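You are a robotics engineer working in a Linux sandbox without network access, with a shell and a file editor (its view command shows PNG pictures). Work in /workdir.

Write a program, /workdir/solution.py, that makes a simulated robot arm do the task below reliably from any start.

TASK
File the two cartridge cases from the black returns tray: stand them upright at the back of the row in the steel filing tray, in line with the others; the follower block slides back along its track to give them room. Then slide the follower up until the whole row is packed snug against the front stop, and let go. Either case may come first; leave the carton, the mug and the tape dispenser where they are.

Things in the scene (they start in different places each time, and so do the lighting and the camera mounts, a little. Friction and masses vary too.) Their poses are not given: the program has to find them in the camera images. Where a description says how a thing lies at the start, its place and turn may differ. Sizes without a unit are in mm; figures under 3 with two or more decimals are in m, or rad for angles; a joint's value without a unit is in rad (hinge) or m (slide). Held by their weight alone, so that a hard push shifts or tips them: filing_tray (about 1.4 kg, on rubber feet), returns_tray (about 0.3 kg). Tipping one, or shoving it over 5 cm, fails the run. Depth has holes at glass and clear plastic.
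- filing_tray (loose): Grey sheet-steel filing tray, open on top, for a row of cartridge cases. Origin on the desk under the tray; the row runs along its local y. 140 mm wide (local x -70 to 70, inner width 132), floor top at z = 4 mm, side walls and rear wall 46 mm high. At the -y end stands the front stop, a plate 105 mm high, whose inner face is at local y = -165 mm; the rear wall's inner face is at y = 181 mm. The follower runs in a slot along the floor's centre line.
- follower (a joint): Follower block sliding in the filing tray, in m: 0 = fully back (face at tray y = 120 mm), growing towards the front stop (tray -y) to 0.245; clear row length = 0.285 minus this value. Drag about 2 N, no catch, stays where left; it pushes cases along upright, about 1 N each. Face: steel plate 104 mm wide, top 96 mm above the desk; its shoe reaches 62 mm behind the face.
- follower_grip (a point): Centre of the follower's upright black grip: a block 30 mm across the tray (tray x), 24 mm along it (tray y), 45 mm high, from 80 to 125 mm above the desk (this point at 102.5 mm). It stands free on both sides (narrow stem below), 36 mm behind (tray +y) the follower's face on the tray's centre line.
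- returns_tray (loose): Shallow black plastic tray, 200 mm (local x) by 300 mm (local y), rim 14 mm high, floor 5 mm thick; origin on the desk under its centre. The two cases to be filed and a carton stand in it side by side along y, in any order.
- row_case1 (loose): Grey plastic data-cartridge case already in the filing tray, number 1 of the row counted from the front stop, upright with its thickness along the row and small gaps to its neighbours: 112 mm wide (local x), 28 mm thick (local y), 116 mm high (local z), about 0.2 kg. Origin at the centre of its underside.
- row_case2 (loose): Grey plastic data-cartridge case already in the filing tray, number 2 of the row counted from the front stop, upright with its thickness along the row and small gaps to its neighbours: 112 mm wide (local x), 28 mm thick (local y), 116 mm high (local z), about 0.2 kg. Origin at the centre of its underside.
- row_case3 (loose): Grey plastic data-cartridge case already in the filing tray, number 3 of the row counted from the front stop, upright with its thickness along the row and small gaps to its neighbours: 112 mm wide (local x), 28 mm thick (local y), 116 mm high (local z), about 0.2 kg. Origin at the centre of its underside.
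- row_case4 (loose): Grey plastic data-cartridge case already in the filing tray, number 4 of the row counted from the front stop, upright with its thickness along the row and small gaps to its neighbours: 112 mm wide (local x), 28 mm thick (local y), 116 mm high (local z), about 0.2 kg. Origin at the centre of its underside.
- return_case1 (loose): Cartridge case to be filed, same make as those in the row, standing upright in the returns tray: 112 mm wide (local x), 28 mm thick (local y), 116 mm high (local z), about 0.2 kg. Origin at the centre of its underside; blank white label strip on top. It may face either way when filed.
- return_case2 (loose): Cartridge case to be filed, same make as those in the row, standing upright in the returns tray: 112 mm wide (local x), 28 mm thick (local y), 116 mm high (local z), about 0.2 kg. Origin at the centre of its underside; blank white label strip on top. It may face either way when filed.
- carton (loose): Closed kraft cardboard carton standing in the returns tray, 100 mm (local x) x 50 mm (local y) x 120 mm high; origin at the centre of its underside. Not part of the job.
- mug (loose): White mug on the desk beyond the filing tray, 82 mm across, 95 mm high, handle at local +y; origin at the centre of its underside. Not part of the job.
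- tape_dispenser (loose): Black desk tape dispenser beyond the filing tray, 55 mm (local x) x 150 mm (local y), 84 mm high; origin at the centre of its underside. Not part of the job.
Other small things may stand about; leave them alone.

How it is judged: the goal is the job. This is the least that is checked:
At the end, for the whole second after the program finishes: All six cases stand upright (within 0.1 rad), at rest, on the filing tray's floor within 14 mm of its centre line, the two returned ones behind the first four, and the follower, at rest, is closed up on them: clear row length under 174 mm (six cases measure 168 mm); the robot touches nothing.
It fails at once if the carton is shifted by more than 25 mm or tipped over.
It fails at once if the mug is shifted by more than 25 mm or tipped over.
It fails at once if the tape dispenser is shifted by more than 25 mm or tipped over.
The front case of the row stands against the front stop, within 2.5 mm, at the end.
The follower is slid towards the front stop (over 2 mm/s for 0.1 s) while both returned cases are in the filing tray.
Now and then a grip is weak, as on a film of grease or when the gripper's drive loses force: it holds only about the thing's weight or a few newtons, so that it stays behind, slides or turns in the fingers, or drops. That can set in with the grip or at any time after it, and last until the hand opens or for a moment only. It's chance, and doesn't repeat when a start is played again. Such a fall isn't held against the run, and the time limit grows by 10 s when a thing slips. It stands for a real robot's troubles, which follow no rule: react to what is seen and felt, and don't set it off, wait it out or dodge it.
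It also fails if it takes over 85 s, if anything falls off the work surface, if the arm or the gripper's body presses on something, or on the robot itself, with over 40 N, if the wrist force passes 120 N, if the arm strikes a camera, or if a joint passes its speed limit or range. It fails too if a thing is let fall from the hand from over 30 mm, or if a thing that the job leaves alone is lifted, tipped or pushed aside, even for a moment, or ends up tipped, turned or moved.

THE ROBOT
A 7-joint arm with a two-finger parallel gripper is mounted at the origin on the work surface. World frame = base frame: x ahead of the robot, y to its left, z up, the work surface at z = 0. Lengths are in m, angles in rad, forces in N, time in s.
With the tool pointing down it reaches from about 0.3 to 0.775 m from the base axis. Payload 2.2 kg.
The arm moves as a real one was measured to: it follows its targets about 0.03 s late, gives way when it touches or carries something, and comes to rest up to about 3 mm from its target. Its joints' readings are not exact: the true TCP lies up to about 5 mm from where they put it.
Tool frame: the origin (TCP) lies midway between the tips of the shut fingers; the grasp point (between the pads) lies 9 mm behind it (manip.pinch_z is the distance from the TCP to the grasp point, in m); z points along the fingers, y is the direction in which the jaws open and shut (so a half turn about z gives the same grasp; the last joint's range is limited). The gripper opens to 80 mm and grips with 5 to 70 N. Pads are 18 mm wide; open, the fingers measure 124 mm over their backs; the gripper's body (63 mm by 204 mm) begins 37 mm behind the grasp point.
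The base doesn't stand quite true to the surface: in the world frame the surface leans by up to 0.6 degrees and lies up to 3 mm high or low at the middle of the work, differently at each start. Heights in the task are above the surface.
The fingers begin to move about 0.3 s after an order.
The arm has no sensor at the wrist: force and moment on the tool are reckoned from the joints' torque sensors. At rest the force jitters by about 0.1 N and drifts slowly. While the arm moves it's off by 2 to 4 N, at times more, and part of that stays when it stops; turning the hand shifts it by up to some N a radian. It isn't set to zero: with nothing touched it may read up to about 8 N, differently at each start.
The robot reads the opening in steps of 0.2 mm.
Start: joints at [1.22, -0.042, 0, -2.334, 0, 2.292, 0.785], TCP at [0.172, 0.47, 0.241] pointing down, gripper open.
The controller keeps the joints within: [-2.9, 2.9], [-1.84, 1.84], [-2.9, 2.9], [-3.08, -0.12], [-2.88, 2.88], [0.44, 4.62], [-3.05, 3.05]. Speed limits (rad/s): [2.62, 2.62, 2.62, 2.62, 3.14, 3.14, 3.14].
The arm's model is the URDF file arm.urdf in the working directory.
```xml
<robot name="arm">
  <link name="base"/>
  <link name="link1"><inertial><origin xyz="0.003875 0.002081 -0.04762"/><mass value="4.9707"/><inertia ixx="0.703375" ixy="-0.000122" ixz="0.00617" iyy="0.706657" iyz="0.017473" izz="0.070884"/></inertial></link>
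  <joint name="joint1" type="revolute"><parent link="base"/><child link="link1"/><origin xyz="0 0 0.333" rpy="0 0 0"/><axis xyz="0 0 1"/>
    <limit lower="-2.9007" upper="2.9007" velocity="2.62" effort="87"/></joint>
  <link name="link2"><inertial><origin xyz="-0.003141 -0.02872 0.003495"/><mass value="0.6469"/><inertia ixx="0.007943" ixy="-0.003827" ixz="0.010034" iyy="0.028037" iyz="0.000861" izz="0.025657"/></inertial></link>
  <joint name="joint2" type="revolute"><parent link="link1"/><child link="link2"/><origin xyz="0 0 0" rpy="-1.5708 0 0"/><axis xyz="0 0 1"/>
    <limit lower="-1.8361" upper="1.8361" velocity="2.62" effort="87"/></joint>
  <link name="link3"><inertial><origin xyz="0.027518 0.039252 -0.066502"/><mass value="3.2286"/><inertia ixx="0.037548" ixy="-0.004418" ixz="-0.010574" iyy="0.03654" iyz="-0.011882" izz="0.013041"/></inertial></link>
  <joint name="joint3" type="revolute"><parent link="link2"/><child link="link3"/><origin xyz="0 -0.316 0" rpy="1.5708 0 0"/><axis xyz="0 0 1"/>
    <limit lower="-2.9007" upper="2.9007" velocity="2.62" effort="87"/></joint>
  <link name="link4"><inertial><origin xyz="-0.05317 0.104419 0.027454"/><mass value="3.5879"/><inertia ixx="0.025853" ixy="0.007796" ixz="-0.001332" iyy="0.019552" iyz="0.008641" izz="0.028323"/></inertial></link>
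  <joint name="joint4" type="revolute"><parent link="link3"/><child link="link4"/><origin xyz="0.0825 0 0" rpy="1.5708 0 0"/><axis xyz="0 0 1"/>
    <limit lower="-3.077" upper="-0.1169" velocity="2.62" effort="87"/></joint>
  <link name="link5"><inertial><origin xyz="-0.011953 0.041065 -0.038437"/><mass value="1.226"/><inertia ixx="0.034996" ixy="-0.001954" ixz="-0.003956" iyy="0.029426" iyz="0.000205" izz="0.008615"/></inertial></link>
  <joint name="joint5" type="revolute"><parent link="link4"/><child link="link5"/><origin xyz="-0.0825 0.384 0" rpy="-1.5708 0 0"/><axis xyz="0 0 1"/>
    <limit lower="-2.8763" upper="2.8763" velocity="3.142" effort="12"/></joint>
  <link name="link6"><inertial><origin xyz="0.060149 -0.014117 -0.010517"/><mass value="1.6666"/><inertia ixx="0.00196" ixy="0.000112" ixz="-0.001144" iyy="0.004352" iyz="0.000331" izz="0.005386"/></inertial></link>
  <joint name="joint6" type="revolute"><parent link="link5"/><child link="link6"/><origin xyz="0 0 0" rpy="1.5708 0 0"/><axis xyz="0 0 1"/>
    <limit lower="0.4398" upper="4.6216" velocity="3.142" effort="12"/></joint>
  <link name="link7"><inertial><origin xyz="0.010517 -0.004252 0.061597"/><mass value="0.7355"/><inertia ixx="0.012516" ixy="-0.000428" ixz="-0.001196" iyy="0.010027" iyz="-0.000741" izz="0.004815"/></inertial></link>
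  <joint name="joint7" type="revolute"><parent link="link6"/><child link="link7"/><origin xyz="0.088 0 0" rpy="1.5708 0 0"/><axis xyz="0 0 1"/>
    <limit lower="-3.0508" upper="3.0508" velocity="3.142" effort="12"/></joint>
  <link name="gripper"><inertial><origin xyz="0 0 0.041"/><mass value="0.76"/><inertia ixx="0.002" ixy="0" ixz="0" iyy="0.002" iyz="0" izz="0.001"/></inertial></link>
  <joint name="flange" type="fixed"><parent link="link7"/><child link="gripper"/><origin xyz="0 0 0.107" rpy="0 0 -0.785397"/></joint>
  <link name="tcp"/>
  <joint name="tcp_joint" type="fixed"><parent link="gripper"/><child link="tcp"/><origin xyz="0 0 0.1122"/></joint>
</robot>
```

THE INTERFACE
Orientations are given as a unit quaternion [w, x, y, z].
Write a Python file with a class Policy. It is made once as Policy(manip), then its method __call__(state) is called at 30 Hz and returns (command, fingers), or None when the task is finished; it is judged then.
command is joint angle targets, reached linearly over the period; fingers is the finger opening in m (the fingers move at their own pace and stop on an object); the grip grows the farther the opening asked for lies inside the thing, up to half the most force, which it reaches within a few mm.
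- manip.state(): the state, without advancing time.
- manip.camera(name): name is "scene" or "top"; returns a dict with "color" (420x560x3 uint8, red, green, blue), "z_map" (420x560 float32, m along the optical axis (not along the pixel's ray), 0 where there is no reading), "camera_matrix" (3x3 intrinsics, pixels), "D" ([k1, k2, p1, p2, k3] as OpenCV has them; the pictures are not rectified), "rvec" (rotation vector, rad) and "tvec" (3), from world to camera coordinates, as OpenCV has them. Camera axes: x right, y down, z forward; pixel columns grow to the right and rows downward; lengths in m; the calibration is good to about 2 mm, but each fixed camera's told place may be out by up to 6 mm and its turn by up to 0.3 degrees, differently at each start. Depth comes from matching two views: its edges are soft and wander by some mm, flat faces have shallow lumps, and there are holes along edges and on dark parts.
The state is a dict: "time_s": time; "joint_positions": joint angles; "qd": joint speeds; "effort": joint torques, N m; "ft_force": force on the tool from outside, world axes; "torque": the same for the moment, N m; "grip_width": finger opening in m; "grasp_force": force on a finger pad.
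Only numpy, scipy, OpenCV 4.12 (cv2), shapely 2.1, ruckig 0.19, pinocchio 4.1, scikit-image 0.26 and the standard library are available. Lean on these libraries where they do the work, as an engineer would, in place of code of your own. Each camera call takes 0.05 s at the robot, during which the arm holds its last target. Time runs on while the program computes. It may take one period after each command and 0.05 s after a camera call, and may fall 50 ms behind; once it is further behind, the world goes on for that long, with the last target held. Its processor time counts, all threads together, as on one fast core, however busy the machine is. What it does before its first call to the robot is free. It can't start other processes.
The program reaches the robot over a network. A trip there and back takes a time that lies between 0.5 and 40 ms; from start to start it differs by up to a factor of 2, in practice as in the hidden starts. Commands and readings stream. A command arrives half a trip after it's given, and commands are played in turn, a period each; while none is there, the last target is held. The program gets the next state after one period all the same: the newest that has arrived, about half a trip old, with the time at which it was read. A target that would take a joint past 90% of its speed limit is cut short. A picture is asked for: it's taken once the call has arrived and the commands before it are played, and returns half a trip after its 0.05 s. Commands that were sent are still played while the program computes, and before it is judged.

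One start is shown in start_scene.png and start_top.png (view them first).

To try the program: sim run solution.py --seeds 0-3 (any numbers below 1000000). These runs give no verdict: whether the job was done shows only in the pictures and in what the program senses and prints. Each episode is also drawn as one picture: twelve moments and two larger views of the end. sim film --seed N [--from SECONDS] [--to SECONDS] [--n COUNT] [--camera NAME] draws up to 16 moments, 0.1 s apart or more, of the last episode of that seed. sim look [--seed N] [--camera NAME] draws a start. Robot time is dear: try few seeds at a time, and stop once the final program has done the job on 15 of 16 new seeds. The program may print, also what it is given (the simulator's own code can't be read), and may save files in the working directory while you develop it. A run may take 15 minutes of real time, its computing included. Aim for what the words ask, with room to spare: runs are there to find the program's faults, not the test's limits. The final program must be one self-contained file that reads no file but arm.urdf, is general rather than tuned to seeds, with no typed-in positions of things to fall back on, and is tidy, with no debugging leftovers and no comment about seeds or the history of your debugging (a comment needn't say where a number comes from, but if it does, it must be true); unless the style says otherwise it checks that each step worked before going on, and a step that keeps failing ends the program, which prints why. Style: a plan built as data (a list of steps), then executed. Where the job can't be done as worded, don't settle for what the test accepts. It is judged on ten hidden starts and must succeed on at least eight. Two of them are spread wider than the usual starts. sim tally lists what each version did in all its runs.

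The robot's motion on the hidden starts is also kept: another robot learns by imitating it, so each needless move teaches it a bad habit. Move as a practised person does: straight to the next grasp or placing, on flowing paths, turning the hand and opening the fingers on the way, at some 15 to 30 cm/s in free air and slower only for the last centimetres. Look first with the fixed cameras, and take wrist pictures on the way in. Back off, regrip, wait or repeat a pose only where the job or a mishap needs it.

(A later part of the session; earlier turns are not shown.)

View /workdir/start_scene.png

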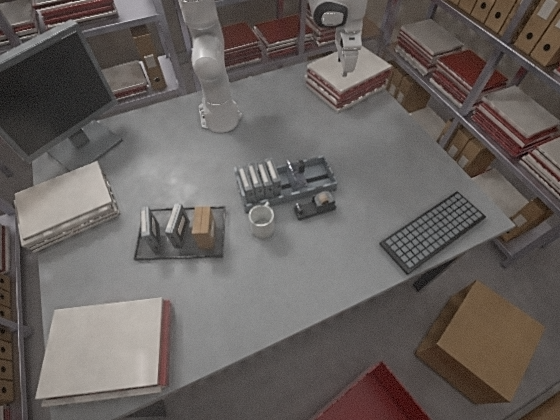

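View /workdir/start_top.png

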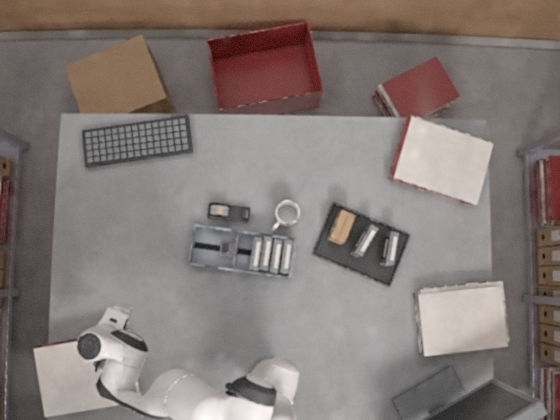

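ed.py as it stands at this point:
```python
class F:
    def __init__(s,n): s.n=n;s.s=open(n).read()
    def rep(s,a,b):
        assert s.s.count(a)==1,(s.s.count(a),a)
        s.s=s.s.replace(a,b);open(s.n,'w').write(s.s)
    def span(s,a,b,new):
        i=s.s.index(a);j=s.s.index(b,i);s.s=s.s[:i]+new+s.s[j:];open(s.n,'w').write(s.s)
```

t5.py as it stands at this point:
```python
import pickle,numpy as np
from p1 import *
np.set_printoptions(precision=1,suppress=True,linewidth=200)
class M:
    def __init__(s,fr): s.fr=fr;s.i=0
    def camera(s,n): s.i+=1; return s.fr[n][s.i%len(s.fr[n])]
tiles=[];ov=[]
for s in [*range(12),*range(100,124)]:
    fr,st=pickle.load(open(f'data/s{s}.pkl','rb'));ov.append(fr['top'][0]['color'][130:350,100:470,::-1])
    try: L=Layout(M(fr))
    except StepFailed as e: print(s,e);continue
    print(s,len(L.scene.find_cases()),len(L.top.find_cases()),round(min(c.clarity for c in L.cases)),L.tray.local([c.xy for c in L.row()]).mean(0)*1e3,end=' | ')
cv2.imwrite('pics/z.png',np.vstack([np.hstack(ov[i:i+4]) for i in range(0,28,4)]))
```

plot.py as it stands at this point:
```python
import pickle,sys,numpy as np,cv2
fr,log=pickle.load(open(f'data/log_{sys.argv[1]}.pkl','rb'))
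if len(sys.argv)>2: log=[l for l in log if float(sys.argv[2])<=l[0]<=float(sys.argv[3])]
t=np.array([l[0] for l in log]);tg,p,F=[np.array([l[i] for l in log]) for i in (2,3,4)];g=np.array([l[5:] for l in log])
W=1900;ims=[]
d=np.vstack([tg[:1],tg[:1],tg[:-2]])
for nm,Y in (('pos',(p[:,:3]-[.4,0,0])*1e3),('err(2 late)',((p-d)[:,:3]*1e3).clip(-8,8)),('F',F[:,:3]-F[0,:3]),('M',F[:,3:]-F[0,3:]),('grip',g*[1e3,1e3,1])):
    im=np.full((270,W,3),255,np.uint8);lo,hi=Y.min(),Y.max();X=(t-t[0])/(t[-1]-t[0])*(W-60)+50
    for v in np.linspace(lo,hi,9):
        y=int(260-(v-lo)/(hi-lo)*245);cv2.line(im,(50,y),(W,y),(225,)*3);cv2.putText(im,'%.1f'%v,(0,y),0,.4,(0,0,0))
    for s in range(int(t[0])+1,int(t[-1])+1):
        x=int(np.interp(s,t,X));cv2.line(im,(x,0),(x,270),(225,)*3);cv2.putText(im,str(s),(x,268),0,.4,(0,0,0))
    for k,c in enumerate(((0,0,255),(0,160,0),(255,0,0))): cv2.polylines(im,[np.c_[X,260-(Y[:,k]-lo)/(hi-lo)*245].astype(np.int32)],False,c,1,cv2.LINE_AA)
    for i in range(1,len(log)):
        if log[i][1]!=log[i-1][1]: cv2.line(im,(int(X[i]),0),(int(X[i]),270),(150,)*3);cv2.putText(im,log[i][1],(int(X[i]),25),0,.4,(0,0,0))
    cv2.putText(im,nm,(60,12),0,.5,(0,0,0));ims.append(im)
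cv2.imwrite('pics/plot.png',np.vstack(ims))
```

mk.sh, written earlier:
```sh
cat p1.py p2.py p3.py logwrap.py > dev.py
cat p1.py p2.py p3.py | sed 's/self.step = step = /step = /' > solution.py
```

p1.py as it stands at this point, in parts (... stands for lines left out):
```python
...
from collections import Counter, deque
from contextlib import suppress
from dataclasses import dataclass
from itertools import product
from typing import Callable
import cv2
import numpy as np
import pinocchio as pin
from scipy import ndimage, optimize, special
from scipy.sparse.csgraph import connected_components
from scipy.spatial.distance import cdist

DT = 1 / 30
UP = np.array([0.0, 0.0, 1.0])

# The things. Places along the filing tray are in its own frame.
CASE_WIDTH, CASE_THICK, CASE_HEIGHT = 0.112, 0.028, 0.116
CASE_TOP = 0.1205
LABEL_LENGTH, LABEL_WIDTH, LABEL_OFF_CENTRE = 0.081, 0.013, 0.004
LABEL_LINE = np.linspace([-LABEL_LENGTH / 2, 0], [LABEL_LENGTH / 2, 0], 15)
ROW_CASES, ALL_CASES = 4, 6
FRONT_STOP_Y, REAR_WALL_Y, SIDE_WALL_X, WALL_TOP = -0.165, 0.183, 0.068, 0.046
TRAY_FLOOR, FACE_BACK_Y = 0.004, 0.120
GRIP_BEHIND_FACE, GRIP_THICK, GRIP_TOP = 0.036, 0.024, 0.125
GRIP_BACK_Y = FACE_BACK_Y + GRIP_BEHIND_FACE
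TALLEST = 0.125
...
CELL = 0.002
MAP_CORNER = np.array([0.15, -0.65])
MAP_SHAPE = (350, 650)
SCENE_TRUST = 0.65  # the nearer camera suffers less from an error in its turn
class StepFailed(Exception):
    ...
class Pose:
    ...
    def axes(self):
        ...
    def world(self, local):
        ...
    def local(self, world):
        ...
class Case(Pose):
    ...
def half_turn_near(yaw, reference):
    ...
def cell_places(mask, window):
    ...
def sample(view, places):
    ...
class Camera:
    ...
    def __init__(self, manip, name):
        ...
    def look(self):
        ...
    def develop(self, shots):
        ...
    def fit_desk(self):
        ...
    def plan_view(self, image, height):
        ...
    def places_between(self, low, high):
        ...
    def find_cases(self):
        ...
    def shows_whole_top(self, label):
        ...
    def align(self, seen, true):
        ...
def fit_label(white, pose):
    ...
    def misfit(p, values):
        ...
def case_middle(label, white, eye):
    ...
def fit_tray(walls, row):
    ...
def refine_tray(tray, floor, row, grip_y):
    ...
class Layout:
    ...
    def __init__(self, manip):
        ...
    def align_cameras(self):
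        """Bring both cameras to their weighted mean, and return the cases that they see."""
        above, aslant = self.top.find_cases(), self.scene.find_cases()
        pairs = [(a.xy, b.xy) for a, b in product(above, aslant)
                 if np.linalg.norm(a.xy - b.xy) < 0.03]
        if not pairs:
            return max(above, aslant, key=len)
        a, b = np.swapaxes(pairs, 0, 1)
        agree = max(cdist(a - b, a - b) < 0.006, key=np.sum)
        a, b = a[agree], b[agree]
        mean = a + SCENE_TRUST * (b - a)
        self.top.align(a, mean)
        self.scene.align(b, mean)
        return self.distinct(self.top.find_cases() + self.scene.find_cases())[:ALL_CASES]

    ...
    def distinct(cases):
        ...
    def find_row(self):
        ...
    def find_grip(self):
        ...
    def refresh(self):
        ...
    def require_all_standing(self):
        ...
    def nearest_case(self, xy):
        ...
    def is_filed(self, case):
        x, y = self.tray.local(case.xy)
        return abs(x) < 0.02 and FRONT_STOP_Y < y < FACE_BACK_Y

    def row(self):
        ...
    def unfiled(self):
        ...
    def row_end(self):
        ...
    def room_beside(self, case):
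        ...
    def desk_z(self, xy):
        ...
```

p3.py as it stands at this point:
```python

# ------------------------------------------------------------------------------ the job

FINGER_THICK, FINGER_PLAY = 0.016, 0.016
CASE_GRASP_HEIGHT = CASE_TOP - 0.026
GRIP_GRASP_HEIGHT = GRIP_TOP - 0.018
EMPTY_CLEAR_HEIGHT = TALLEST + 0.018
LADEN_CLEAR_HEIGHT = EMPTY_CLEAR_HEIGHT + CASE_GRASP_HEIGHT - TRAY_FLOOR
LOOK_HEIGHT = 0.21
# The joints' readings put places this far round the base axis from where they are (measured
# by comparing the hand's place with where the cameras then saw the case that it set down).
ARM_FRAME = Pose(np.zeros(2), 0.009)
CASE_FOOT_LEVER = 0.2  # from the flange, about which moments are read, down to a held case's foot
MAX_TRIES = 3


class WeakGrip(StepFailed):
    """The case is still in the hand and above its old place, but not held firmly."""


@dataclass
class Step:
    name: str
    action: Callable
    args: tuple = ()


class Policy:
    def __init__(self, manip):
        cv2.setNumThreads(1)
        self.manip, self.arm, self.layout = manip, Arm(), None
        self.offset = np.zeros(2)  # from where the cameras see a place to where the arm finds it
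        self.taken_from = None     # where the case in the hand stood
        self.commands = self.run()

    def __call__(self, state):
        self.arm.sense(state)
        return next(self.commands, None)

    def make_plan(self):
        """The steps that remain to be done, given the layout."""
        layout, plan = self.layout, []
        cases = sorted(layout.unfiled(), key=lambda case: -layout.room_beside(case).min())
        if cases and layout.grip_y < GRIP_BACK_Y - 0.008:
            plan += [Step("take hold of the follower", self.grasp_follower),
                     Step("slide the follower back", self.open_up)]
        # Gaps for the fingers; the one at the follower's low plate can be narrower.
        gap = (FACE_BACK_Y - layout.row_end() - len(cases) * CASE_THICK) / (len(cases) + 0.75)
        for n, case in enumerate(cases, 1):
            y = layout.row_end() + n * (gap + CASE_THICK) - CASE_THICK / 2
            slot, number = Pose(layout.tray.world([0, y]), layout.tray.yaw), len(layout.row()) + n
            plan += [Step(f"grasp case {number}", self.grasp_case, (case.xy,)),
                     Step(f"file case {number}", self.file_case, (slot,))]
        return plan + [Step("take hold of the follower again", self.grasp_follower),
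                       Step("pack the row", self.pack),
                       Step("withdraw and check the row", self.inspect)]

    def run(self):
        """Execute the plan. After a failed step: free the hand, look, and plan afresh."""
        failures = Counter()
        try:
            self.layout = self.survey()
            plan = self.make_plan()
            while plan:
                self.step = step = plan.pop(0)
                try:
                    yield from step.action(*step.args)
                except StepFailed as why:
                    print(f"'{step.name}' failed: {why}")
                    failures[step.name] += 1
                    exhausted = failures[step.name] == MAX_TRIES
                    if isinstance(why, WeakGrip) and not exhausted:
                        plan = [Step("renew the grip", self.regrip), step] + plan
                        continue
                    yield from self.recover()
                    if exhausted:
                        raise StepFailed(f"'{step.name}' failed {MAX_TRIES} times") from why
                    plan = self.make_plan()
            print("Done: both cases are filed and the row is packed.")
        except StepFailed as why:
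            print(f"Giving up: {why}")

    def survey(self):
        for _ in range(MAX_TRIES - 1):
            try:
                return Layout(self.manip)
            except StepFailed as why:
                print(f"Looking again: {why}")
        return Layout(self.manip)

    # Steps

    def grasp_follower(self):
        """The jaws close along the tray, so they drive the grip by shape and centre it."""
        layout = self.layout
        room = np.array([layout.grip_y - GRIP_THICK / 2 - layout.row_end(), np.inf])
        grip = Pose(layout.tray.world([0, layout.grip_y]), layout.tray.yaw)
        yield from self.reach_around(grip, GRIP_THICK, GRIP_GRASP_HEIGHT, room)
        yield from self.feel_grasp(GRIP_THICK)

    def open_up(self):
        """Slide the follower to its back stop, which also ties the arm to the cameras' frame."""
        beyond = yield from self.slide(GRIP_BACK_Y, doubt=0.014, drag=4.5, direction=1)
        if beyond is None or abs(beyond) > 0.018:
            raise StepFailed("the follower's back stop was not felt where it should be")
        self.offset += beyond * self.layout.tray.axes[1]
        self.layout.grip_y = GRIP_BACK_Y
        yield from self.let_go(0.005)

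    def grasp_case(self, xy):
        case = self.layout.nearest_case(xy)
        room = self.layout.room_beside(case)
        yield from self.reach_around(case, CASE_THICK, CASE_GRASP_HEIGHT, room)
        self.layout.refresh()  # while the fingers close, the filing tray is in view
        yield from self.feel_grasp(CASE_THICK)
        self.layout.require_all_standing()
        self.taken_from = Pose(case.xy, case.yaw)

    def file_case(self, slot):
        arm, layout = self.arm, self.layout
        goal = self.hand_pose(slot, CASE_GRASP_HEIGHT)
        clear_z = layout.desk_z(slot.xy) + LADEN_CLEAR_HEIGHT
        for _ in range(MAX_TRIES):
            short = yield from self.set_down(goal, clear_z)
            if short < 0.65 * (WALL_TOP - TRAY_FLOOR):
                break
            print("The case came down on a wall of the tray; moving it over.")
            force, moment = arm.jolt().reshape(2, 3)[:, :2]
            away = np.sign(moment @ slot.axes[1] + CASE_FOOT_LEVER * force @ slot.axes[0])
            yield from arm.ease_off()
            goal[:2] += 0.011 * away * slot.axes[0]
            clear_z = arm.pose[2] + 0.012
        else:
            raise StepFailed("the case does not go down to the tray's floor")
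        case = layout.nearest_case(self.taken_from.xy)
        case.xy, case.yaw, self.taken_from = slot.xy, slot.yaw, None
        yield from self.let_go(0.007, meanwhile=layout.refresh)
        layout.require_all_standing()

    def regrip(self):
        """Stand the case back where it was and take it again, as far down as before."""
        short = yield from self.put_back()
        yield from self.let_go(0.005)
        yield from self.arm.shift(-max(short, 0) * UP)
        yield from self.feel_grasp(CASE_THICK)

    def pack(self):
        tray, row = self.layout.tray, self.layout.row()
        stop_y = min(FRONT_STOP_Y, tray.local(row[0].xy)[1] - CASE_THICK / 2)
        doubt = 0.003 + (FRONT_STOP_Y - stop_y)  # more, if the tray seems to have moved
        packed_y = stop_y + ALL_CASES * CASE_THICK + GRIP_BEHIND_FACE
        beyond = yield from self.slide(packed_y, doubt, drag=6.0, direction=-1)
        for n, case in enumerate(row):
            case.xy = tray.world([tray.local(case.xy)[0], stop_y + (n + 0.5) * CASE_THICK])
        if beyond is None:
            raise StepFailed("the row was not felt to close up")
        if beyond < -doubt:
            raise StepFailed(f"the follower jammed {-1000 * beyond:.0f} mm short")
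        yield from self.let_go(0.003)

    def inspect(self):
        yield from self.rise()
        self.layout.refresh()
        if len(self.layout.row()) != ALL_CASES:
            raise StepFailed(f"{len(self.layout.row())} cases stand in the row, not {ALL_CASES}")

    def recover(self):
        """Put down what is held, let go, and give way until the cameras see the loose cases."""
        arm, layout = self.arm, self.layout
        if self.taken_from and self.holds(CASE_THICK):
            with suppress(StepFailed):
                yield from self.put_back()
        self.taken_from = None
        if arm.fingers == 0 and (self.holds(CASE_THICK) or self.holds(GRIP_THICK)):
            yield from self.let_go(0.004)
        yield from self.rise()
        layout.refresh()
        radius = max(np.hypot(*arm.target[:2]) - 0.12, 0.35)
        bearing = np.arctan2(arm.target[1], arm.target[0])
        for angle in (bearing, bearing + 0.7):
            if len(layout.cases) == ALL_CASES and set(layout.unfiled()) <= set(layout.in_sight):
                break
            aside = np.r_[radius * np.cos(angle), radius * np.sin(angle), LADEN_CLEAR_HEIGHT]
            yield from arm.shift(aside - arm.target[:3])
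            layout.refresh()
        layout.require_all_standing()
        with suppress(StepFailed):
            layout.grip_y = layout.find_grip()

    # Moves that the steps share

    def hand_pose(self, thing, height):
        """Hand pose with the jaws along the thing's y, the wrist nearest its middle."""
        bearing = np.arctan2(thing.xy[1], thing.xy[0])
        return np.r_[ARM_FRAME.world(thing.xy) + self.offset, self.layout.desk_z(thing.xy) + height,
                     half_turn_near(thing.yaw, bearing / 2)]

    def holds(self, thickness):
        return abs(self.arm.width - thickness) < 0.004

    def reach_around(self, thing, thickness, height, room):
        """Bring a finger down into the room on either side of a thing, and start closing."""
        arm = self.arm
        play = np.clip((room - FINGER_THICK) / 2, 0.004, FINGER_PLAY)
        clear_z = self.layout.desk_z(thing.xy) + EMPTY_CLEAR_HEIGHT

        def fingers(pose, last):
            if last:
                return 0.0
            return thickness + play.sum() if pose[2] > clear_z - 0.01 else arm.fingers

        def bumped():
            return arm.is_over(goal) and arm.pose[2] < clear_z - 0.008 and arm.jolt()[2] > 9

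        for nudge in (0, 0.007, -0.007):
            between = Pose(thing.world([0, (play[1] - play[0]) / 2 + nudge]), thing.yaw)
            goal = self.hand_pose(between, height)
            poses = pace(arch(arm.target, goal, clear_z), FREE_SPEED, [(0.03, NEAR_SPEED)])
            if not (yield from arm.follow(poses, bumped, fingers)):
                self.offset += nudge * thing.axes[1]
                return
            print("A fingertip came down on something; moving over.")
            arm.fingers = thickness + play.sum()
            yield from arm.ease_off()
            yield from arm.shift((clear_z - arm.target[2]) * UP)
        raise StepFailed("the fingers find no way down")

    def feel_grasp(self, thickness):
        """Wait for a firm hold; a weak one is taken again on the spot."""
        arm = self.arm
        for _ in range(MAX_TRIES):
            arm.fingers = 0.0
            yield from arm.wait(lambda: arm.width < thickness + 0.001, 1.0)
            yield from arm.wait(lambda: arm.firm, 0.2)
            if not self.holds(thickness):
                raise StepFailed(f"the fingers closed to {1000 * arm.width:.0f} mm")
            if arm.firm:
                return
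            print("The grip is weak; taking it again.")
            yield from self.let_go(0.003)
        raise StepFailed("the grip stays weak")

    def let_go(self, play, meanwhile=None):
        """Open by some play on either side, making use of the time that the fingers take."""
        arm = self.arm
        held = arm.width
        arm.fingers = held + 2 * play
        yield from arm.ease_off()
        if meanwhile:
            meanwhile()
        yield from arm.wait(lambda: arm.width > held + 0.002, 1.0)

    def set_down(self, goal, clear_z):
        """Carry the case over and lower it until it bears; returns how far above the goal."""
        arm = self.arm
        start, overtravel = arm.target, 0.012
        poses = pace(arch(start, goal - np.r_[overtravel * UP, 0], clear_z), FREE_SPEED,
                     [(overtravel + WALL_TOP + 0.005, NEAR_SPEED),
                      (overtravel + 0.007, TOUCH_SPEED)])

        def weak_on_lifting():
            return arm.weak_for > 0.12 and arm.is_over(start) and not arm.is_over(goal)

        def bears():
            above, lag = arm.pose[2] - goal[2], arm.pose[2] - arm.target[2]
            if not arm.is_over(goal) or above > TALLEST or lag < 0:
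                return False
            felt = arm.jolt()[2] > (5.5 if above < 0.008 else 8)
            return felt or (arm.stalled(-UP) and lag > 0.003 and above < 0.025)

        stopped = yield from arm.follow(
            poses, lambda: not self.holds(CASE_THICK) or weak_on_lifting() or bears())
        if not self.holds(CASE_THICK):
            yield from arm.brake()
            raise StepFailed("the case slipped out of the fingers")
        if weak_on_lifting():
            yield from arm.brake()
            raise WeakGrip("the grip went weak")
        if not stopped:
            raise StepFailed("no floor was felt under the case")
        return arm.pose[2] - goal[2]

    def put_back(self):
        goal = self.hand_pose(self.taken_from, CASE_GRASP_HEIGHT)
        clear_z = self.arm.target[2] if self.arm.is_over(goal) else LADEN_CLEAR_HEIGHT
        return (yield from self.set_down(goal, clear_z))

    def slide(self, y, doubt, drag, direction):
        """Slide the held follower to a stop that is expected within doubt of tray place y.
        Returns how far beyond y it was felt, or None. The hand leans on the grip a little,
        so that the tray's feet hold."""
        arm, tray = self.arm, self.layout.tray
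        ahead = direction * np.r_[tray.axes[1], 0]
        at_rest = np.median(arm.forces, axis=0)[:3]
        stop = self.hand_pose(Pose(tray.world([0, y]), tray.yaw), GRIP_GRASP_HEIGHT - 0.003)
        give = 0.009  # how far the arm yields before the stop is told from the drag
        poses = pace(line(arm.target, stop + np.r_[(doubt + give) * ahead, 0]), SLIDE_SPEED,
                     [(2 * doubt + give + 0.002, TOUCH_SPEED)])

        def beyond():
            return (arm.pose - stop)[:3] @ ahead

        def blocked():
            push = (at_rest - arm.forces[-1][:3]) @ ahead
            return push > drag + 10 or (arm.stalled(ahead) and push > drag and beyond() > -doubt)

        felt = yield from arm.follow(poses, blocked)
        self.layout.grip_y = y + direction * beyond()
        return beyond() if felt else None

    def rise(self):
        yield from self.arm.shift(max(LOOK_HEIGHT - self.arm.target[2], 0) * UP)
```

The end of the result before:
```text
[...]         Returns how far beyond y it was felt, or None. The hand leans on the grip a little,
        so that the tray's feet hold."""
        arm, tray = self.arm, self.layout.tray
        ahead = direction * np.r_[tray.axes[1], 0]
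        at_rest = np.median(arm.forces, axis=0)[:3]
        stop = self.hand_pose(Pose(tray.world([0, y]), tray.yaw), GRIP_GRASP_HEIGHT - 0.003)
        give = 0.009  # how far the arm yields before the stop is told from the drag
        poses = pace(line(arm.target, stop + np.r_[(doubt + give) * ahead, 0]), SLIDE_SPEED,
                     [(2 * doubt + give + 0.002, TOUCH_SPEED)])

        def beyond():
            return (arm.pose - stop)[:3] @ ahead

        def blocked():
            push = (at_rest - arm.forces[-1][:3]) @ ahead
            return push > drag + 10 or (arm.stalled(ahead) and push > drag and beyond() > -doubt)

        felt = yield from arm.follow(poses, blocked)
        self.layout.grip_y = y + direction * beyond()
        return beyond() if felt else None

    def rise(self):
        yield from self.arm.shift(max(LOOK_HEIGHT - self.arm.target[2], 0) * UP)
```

```bash
cd /workdir; sim film --seed 101 --from 18.5 --to 30 --n 12 | tee o.txt; cp $(grep -o '/workdir.*png' o.txt) pics/z.png
```

View /workdir/pics/z.png

View /workdir/pics/film_49_101.png

```text
picture: /workdir/pics/part_1_101.png
```

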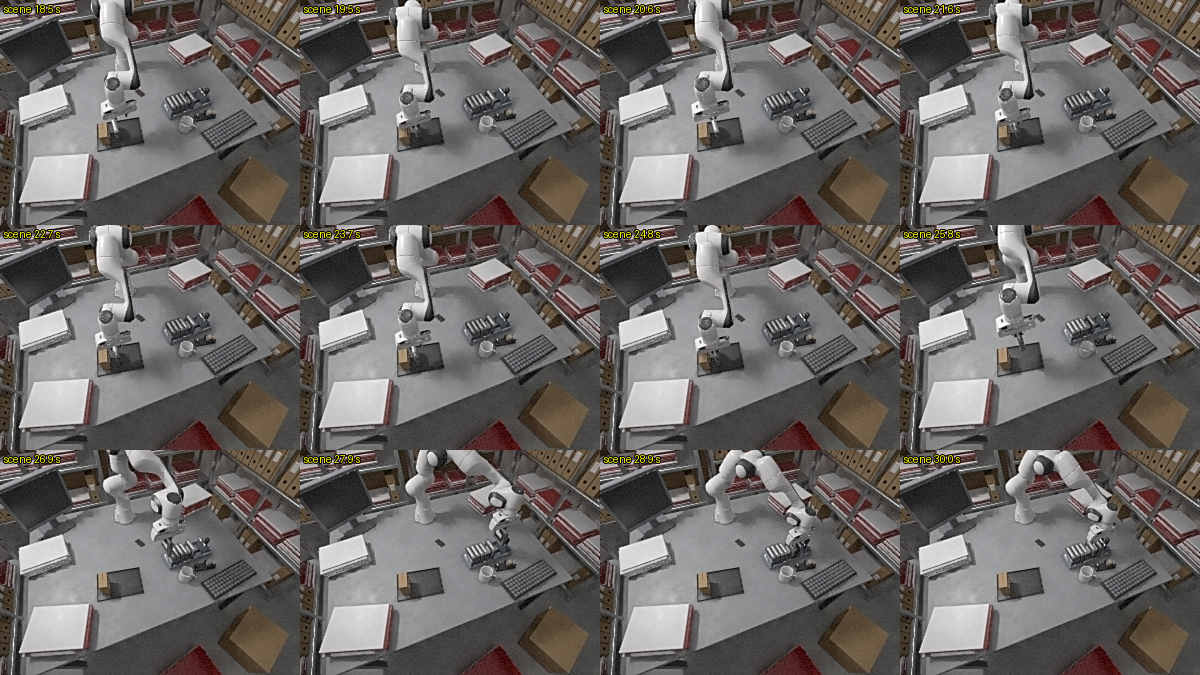

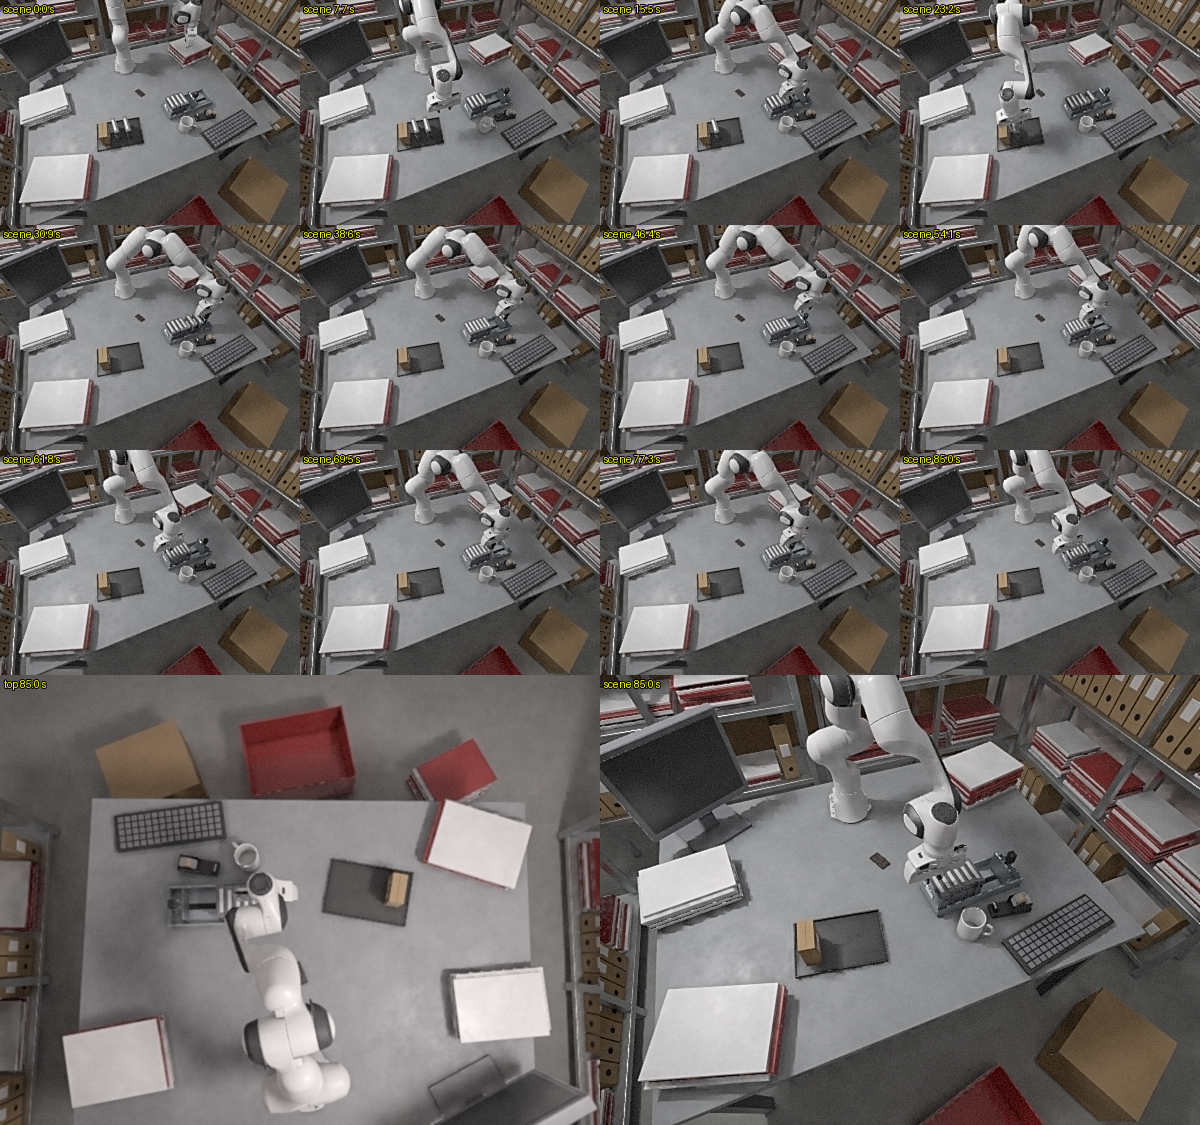

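```bash
cd /workdir; python3 - <<'E'
from ed import F
f=F('p1.py')
f.rep('''        pairs = [(a.xy, b.xy) for a, b in product(above, aslant)
                 if np.linalg.norm(a.xy - b.xy) < 0.03]
''','''        pairs = [(a.label, b.label) for a, b in product(above, aslant)
                 if np.linalg.norm(a.label - b.label) < 0.027]
        pairs.sort(key=lambda pair: np.linalg.norm(pair[0] - pair[1]))
''')
f.rep("abs(x) < 0.02 and FRONT_STOP_Y < y < FACE_BACK_Y","abs(x) < 0.025 and FRONT_STOP_Y - CASE_THICK < y < REAR_WALL_Y")
f.rep("CASE_WIDTH, CASE_THICK, CASE_HEIGHT = 0.112, 0.028, 0.116\nCASE_TOP = 0.1205","CASE_WIDTH, CASE_THICK, CASE_TOP = 0.112, 0.028, 0.1205")
f=F('p3.py')
f.rep('''        yield from self.reach_around(grip, GRIP_THICK, GRIP_GRASP_HEIGHT, room)
''','''        nudge = yield from self.reach_around(grip, GRIP_THICK, GRIP_GRASP_HEIGHT, room)
        if not self.offset.any():  # the best guess until the back stop has been felt
            self.offset += nudge * grip.axes[1]
''')
f.rep('''                self.offset += nudge * thing.axes[1]
                return
''','''                return nudge
''')
f.rep('''on either side of a thing, and start closing."""''','''on either side of a thing, and start closing.
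        Returns how far the hand had to move over to get down."""''')
f.rep('''        clear_z = self.layout.desk_z(thing.xy) + EMPTY_CLEAR_HEIGHT
''','''        opening = thickness + play.sum()
        clear_z = self.layout.desk_z(thing.xy) + EMPTY_CLEAR_HEIGHT
''')
f.rep("return thickness + play.sum() if","return opening if")
f.rep("arm.fingers = thickness + play.sum()","arm.fingers = opening")
f.rep('''            poses = pace(arch(arm.target, goal, clear_z), FREE_SPEED, [(0.03''','''            if arm.target[2] > clear_z - 0.002 and np.linalg.norm((goal - arm.target)[:2]) < 0.15:
                arm.fingers = opening  # too near for the fingers to get there on the way
                yield from arm.wait(lambda: abs(arm.width - opening) < 0.01, 1.5)
            poses = pace(arch(arm.target, goal, clear_z), FREE_SPEED, [(0.03''')
f.rep('''        yield from self.rise()
        layout.refresh()
        radius''','''        yield from self.rise()
        arm.fingers = CASE_THICK + 2 * FINGER_PLAY
        yield arm.command(arm.target)
        layout.refresh()
        radius''')
f.rep("give + 0.002, TOUCH","give + 0.004, TOUCH")
f.rep('''            return push > drag + 10 or (arm.stalled(ahead) and push > drag and beyond() > -doubt)
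''','''            enough = drag if beyond() > -doubt else drag + 4
            return push > drag + 9 or (push > enough and arm.stalled(ahead))
''')
f.rep('''        if beyond is None or abs(beyond) > 0.018:
            raise StepFailed("the follower's back stop was not felt where it should be")
''','''        if beyond is None:
            self.offset += 0.01 * self.layout.tray.axes[1]
            self.layout.grip_y = GRIP_BACK_Y
            beyond = yield from self.slide(GRIP_BACK_Y, doubt=0.014, drag=2.5, direction=1)
        if beyond is None or abs(beyond) > 0.02:
            raise StepFailed("the follower's back stop was not felt where it should be")
''') if False else f.rep("abs(beyond) > 0.018","abs(beyond) > 0.022")
f.rep("doubt=0.014","doubt=0.016")
E
sh mk.sh; python3 t5.py >/dev/null && cat dev.py inj2.txt > inj.py && sim run inj.py --seeds 101 | tee out.txt; python3 t5.py; python3 plot.py $(grep -o 'LOG [0-9]*' out.txt | cut -c5-)
```

View /workdir/pics/plot.png

```text
seed 101: stopped at 2.76 s: the program stopped with an error, or used up its computing time (2.76 s, 0.13 s of it while the program computed)
  peaks (forces smoothed over 0.04 s; joint_speed as a share of its limit): {'wrist_N': 1.43, 'joint_speed': 0.24}
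  printed:
    Traceback (most recent call last):
      File "/workdir/inj.py", line 887, in __call__
        r=_Q.__call__(s,st)
      File "/workdir/inj.py", line 866, in __call__
        r=_P.__call__(s,st)
      File "/workdir/inj.py", line 562, in __call__
        return next(self.commands, None)
      File "/workdir/inj.py", line 591, in run
        yield from step.action(*step.args)
      File "/workdir/inj.py", line 624, in grasp_follower
        self.offset += nudge * grip.axes[1]
                       ~~~~~~^~~~~~~~~~~~~~
    TypeError: unsupported operand type(s) for *: 'NoneType' and 'float'
seed 101 drawn, picture: /workdir/pics/film_50_101.png
1 run
0 4 6 12 [ -1.  -95.5] | 1 3 6 15 [ -0.3 -95.9] | 2 6 6 10 [  0.3 -95.2] | 3 5 6 13 [  0.2 -95.2] | 4 2 6 14 [  0.5 -95.5] | 5 6 6 12 [  0.8 -94.7] | 6 3 6 12 [  0.  -94.7] | 7 6 6 15 [  0.4 -96.3] | 8 6 6 13 [ -0.1 -95.5] | 9 5 6 13 [  1.5 -94.4] | 10 4 6 13 [  1.9 -95.8] | 11 2 6 15 [ -1.5 -95.2] | 100 5 6 16 [ -1.6 -96.1] | 101 6 6 12 [ -2.1 -95.6] | 102 5 6 12 [ -2.1 -96.4] | 103 3 6 15 [ -0.1 -94.4] | 104 3 6 12 [ -0.4 -94.7] | 105 6 6 13 [  0.2 -94.8] | 106 6 6 12 [ -1.1 -95.8] | 107 2 6 13 [  0.8 -95. ] | 108 6 6 15 [  0.6 -95. ] | 109 6 6 14 [ -2.2 -95.9] | 110 6 6 8 [  1.3 -95.4] | 111 4 6 14 [ -0.6 -94.9] | 112 6 6 15 [  0.8 -93.5] | 113 4 6 13 [ -0.8 -95.4] | 114 6 6 9 [ -0.6 -94.8] | 115 6 6 15 [  0.1 -94. ] | 116 6 6 14 [ -0.  -95.2] | 117 6 6 10 [  1.1 -95.5] | 118 6 6 13 [ -0.3 -94.2] | 119 3 6 13 [ -0.1 -97.8] | 120 2 6 12 [ -1. -95.] | 121 6 6 16 [ -1.3 -95.2] | 122 6 6 16 [  0.9 -94.1] | 123 6 6 13 [ -0.3 -94.6] | 
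Traceback (most recent call last):
  File "/workdir/plot.py", line 2, in <module>
    fr,log=pickle.load(open(f'data/log_{sys.argv[1]}.pkl','rb'))
                                        ~~~~~~~~^^^
IndexError: list index out of range
```

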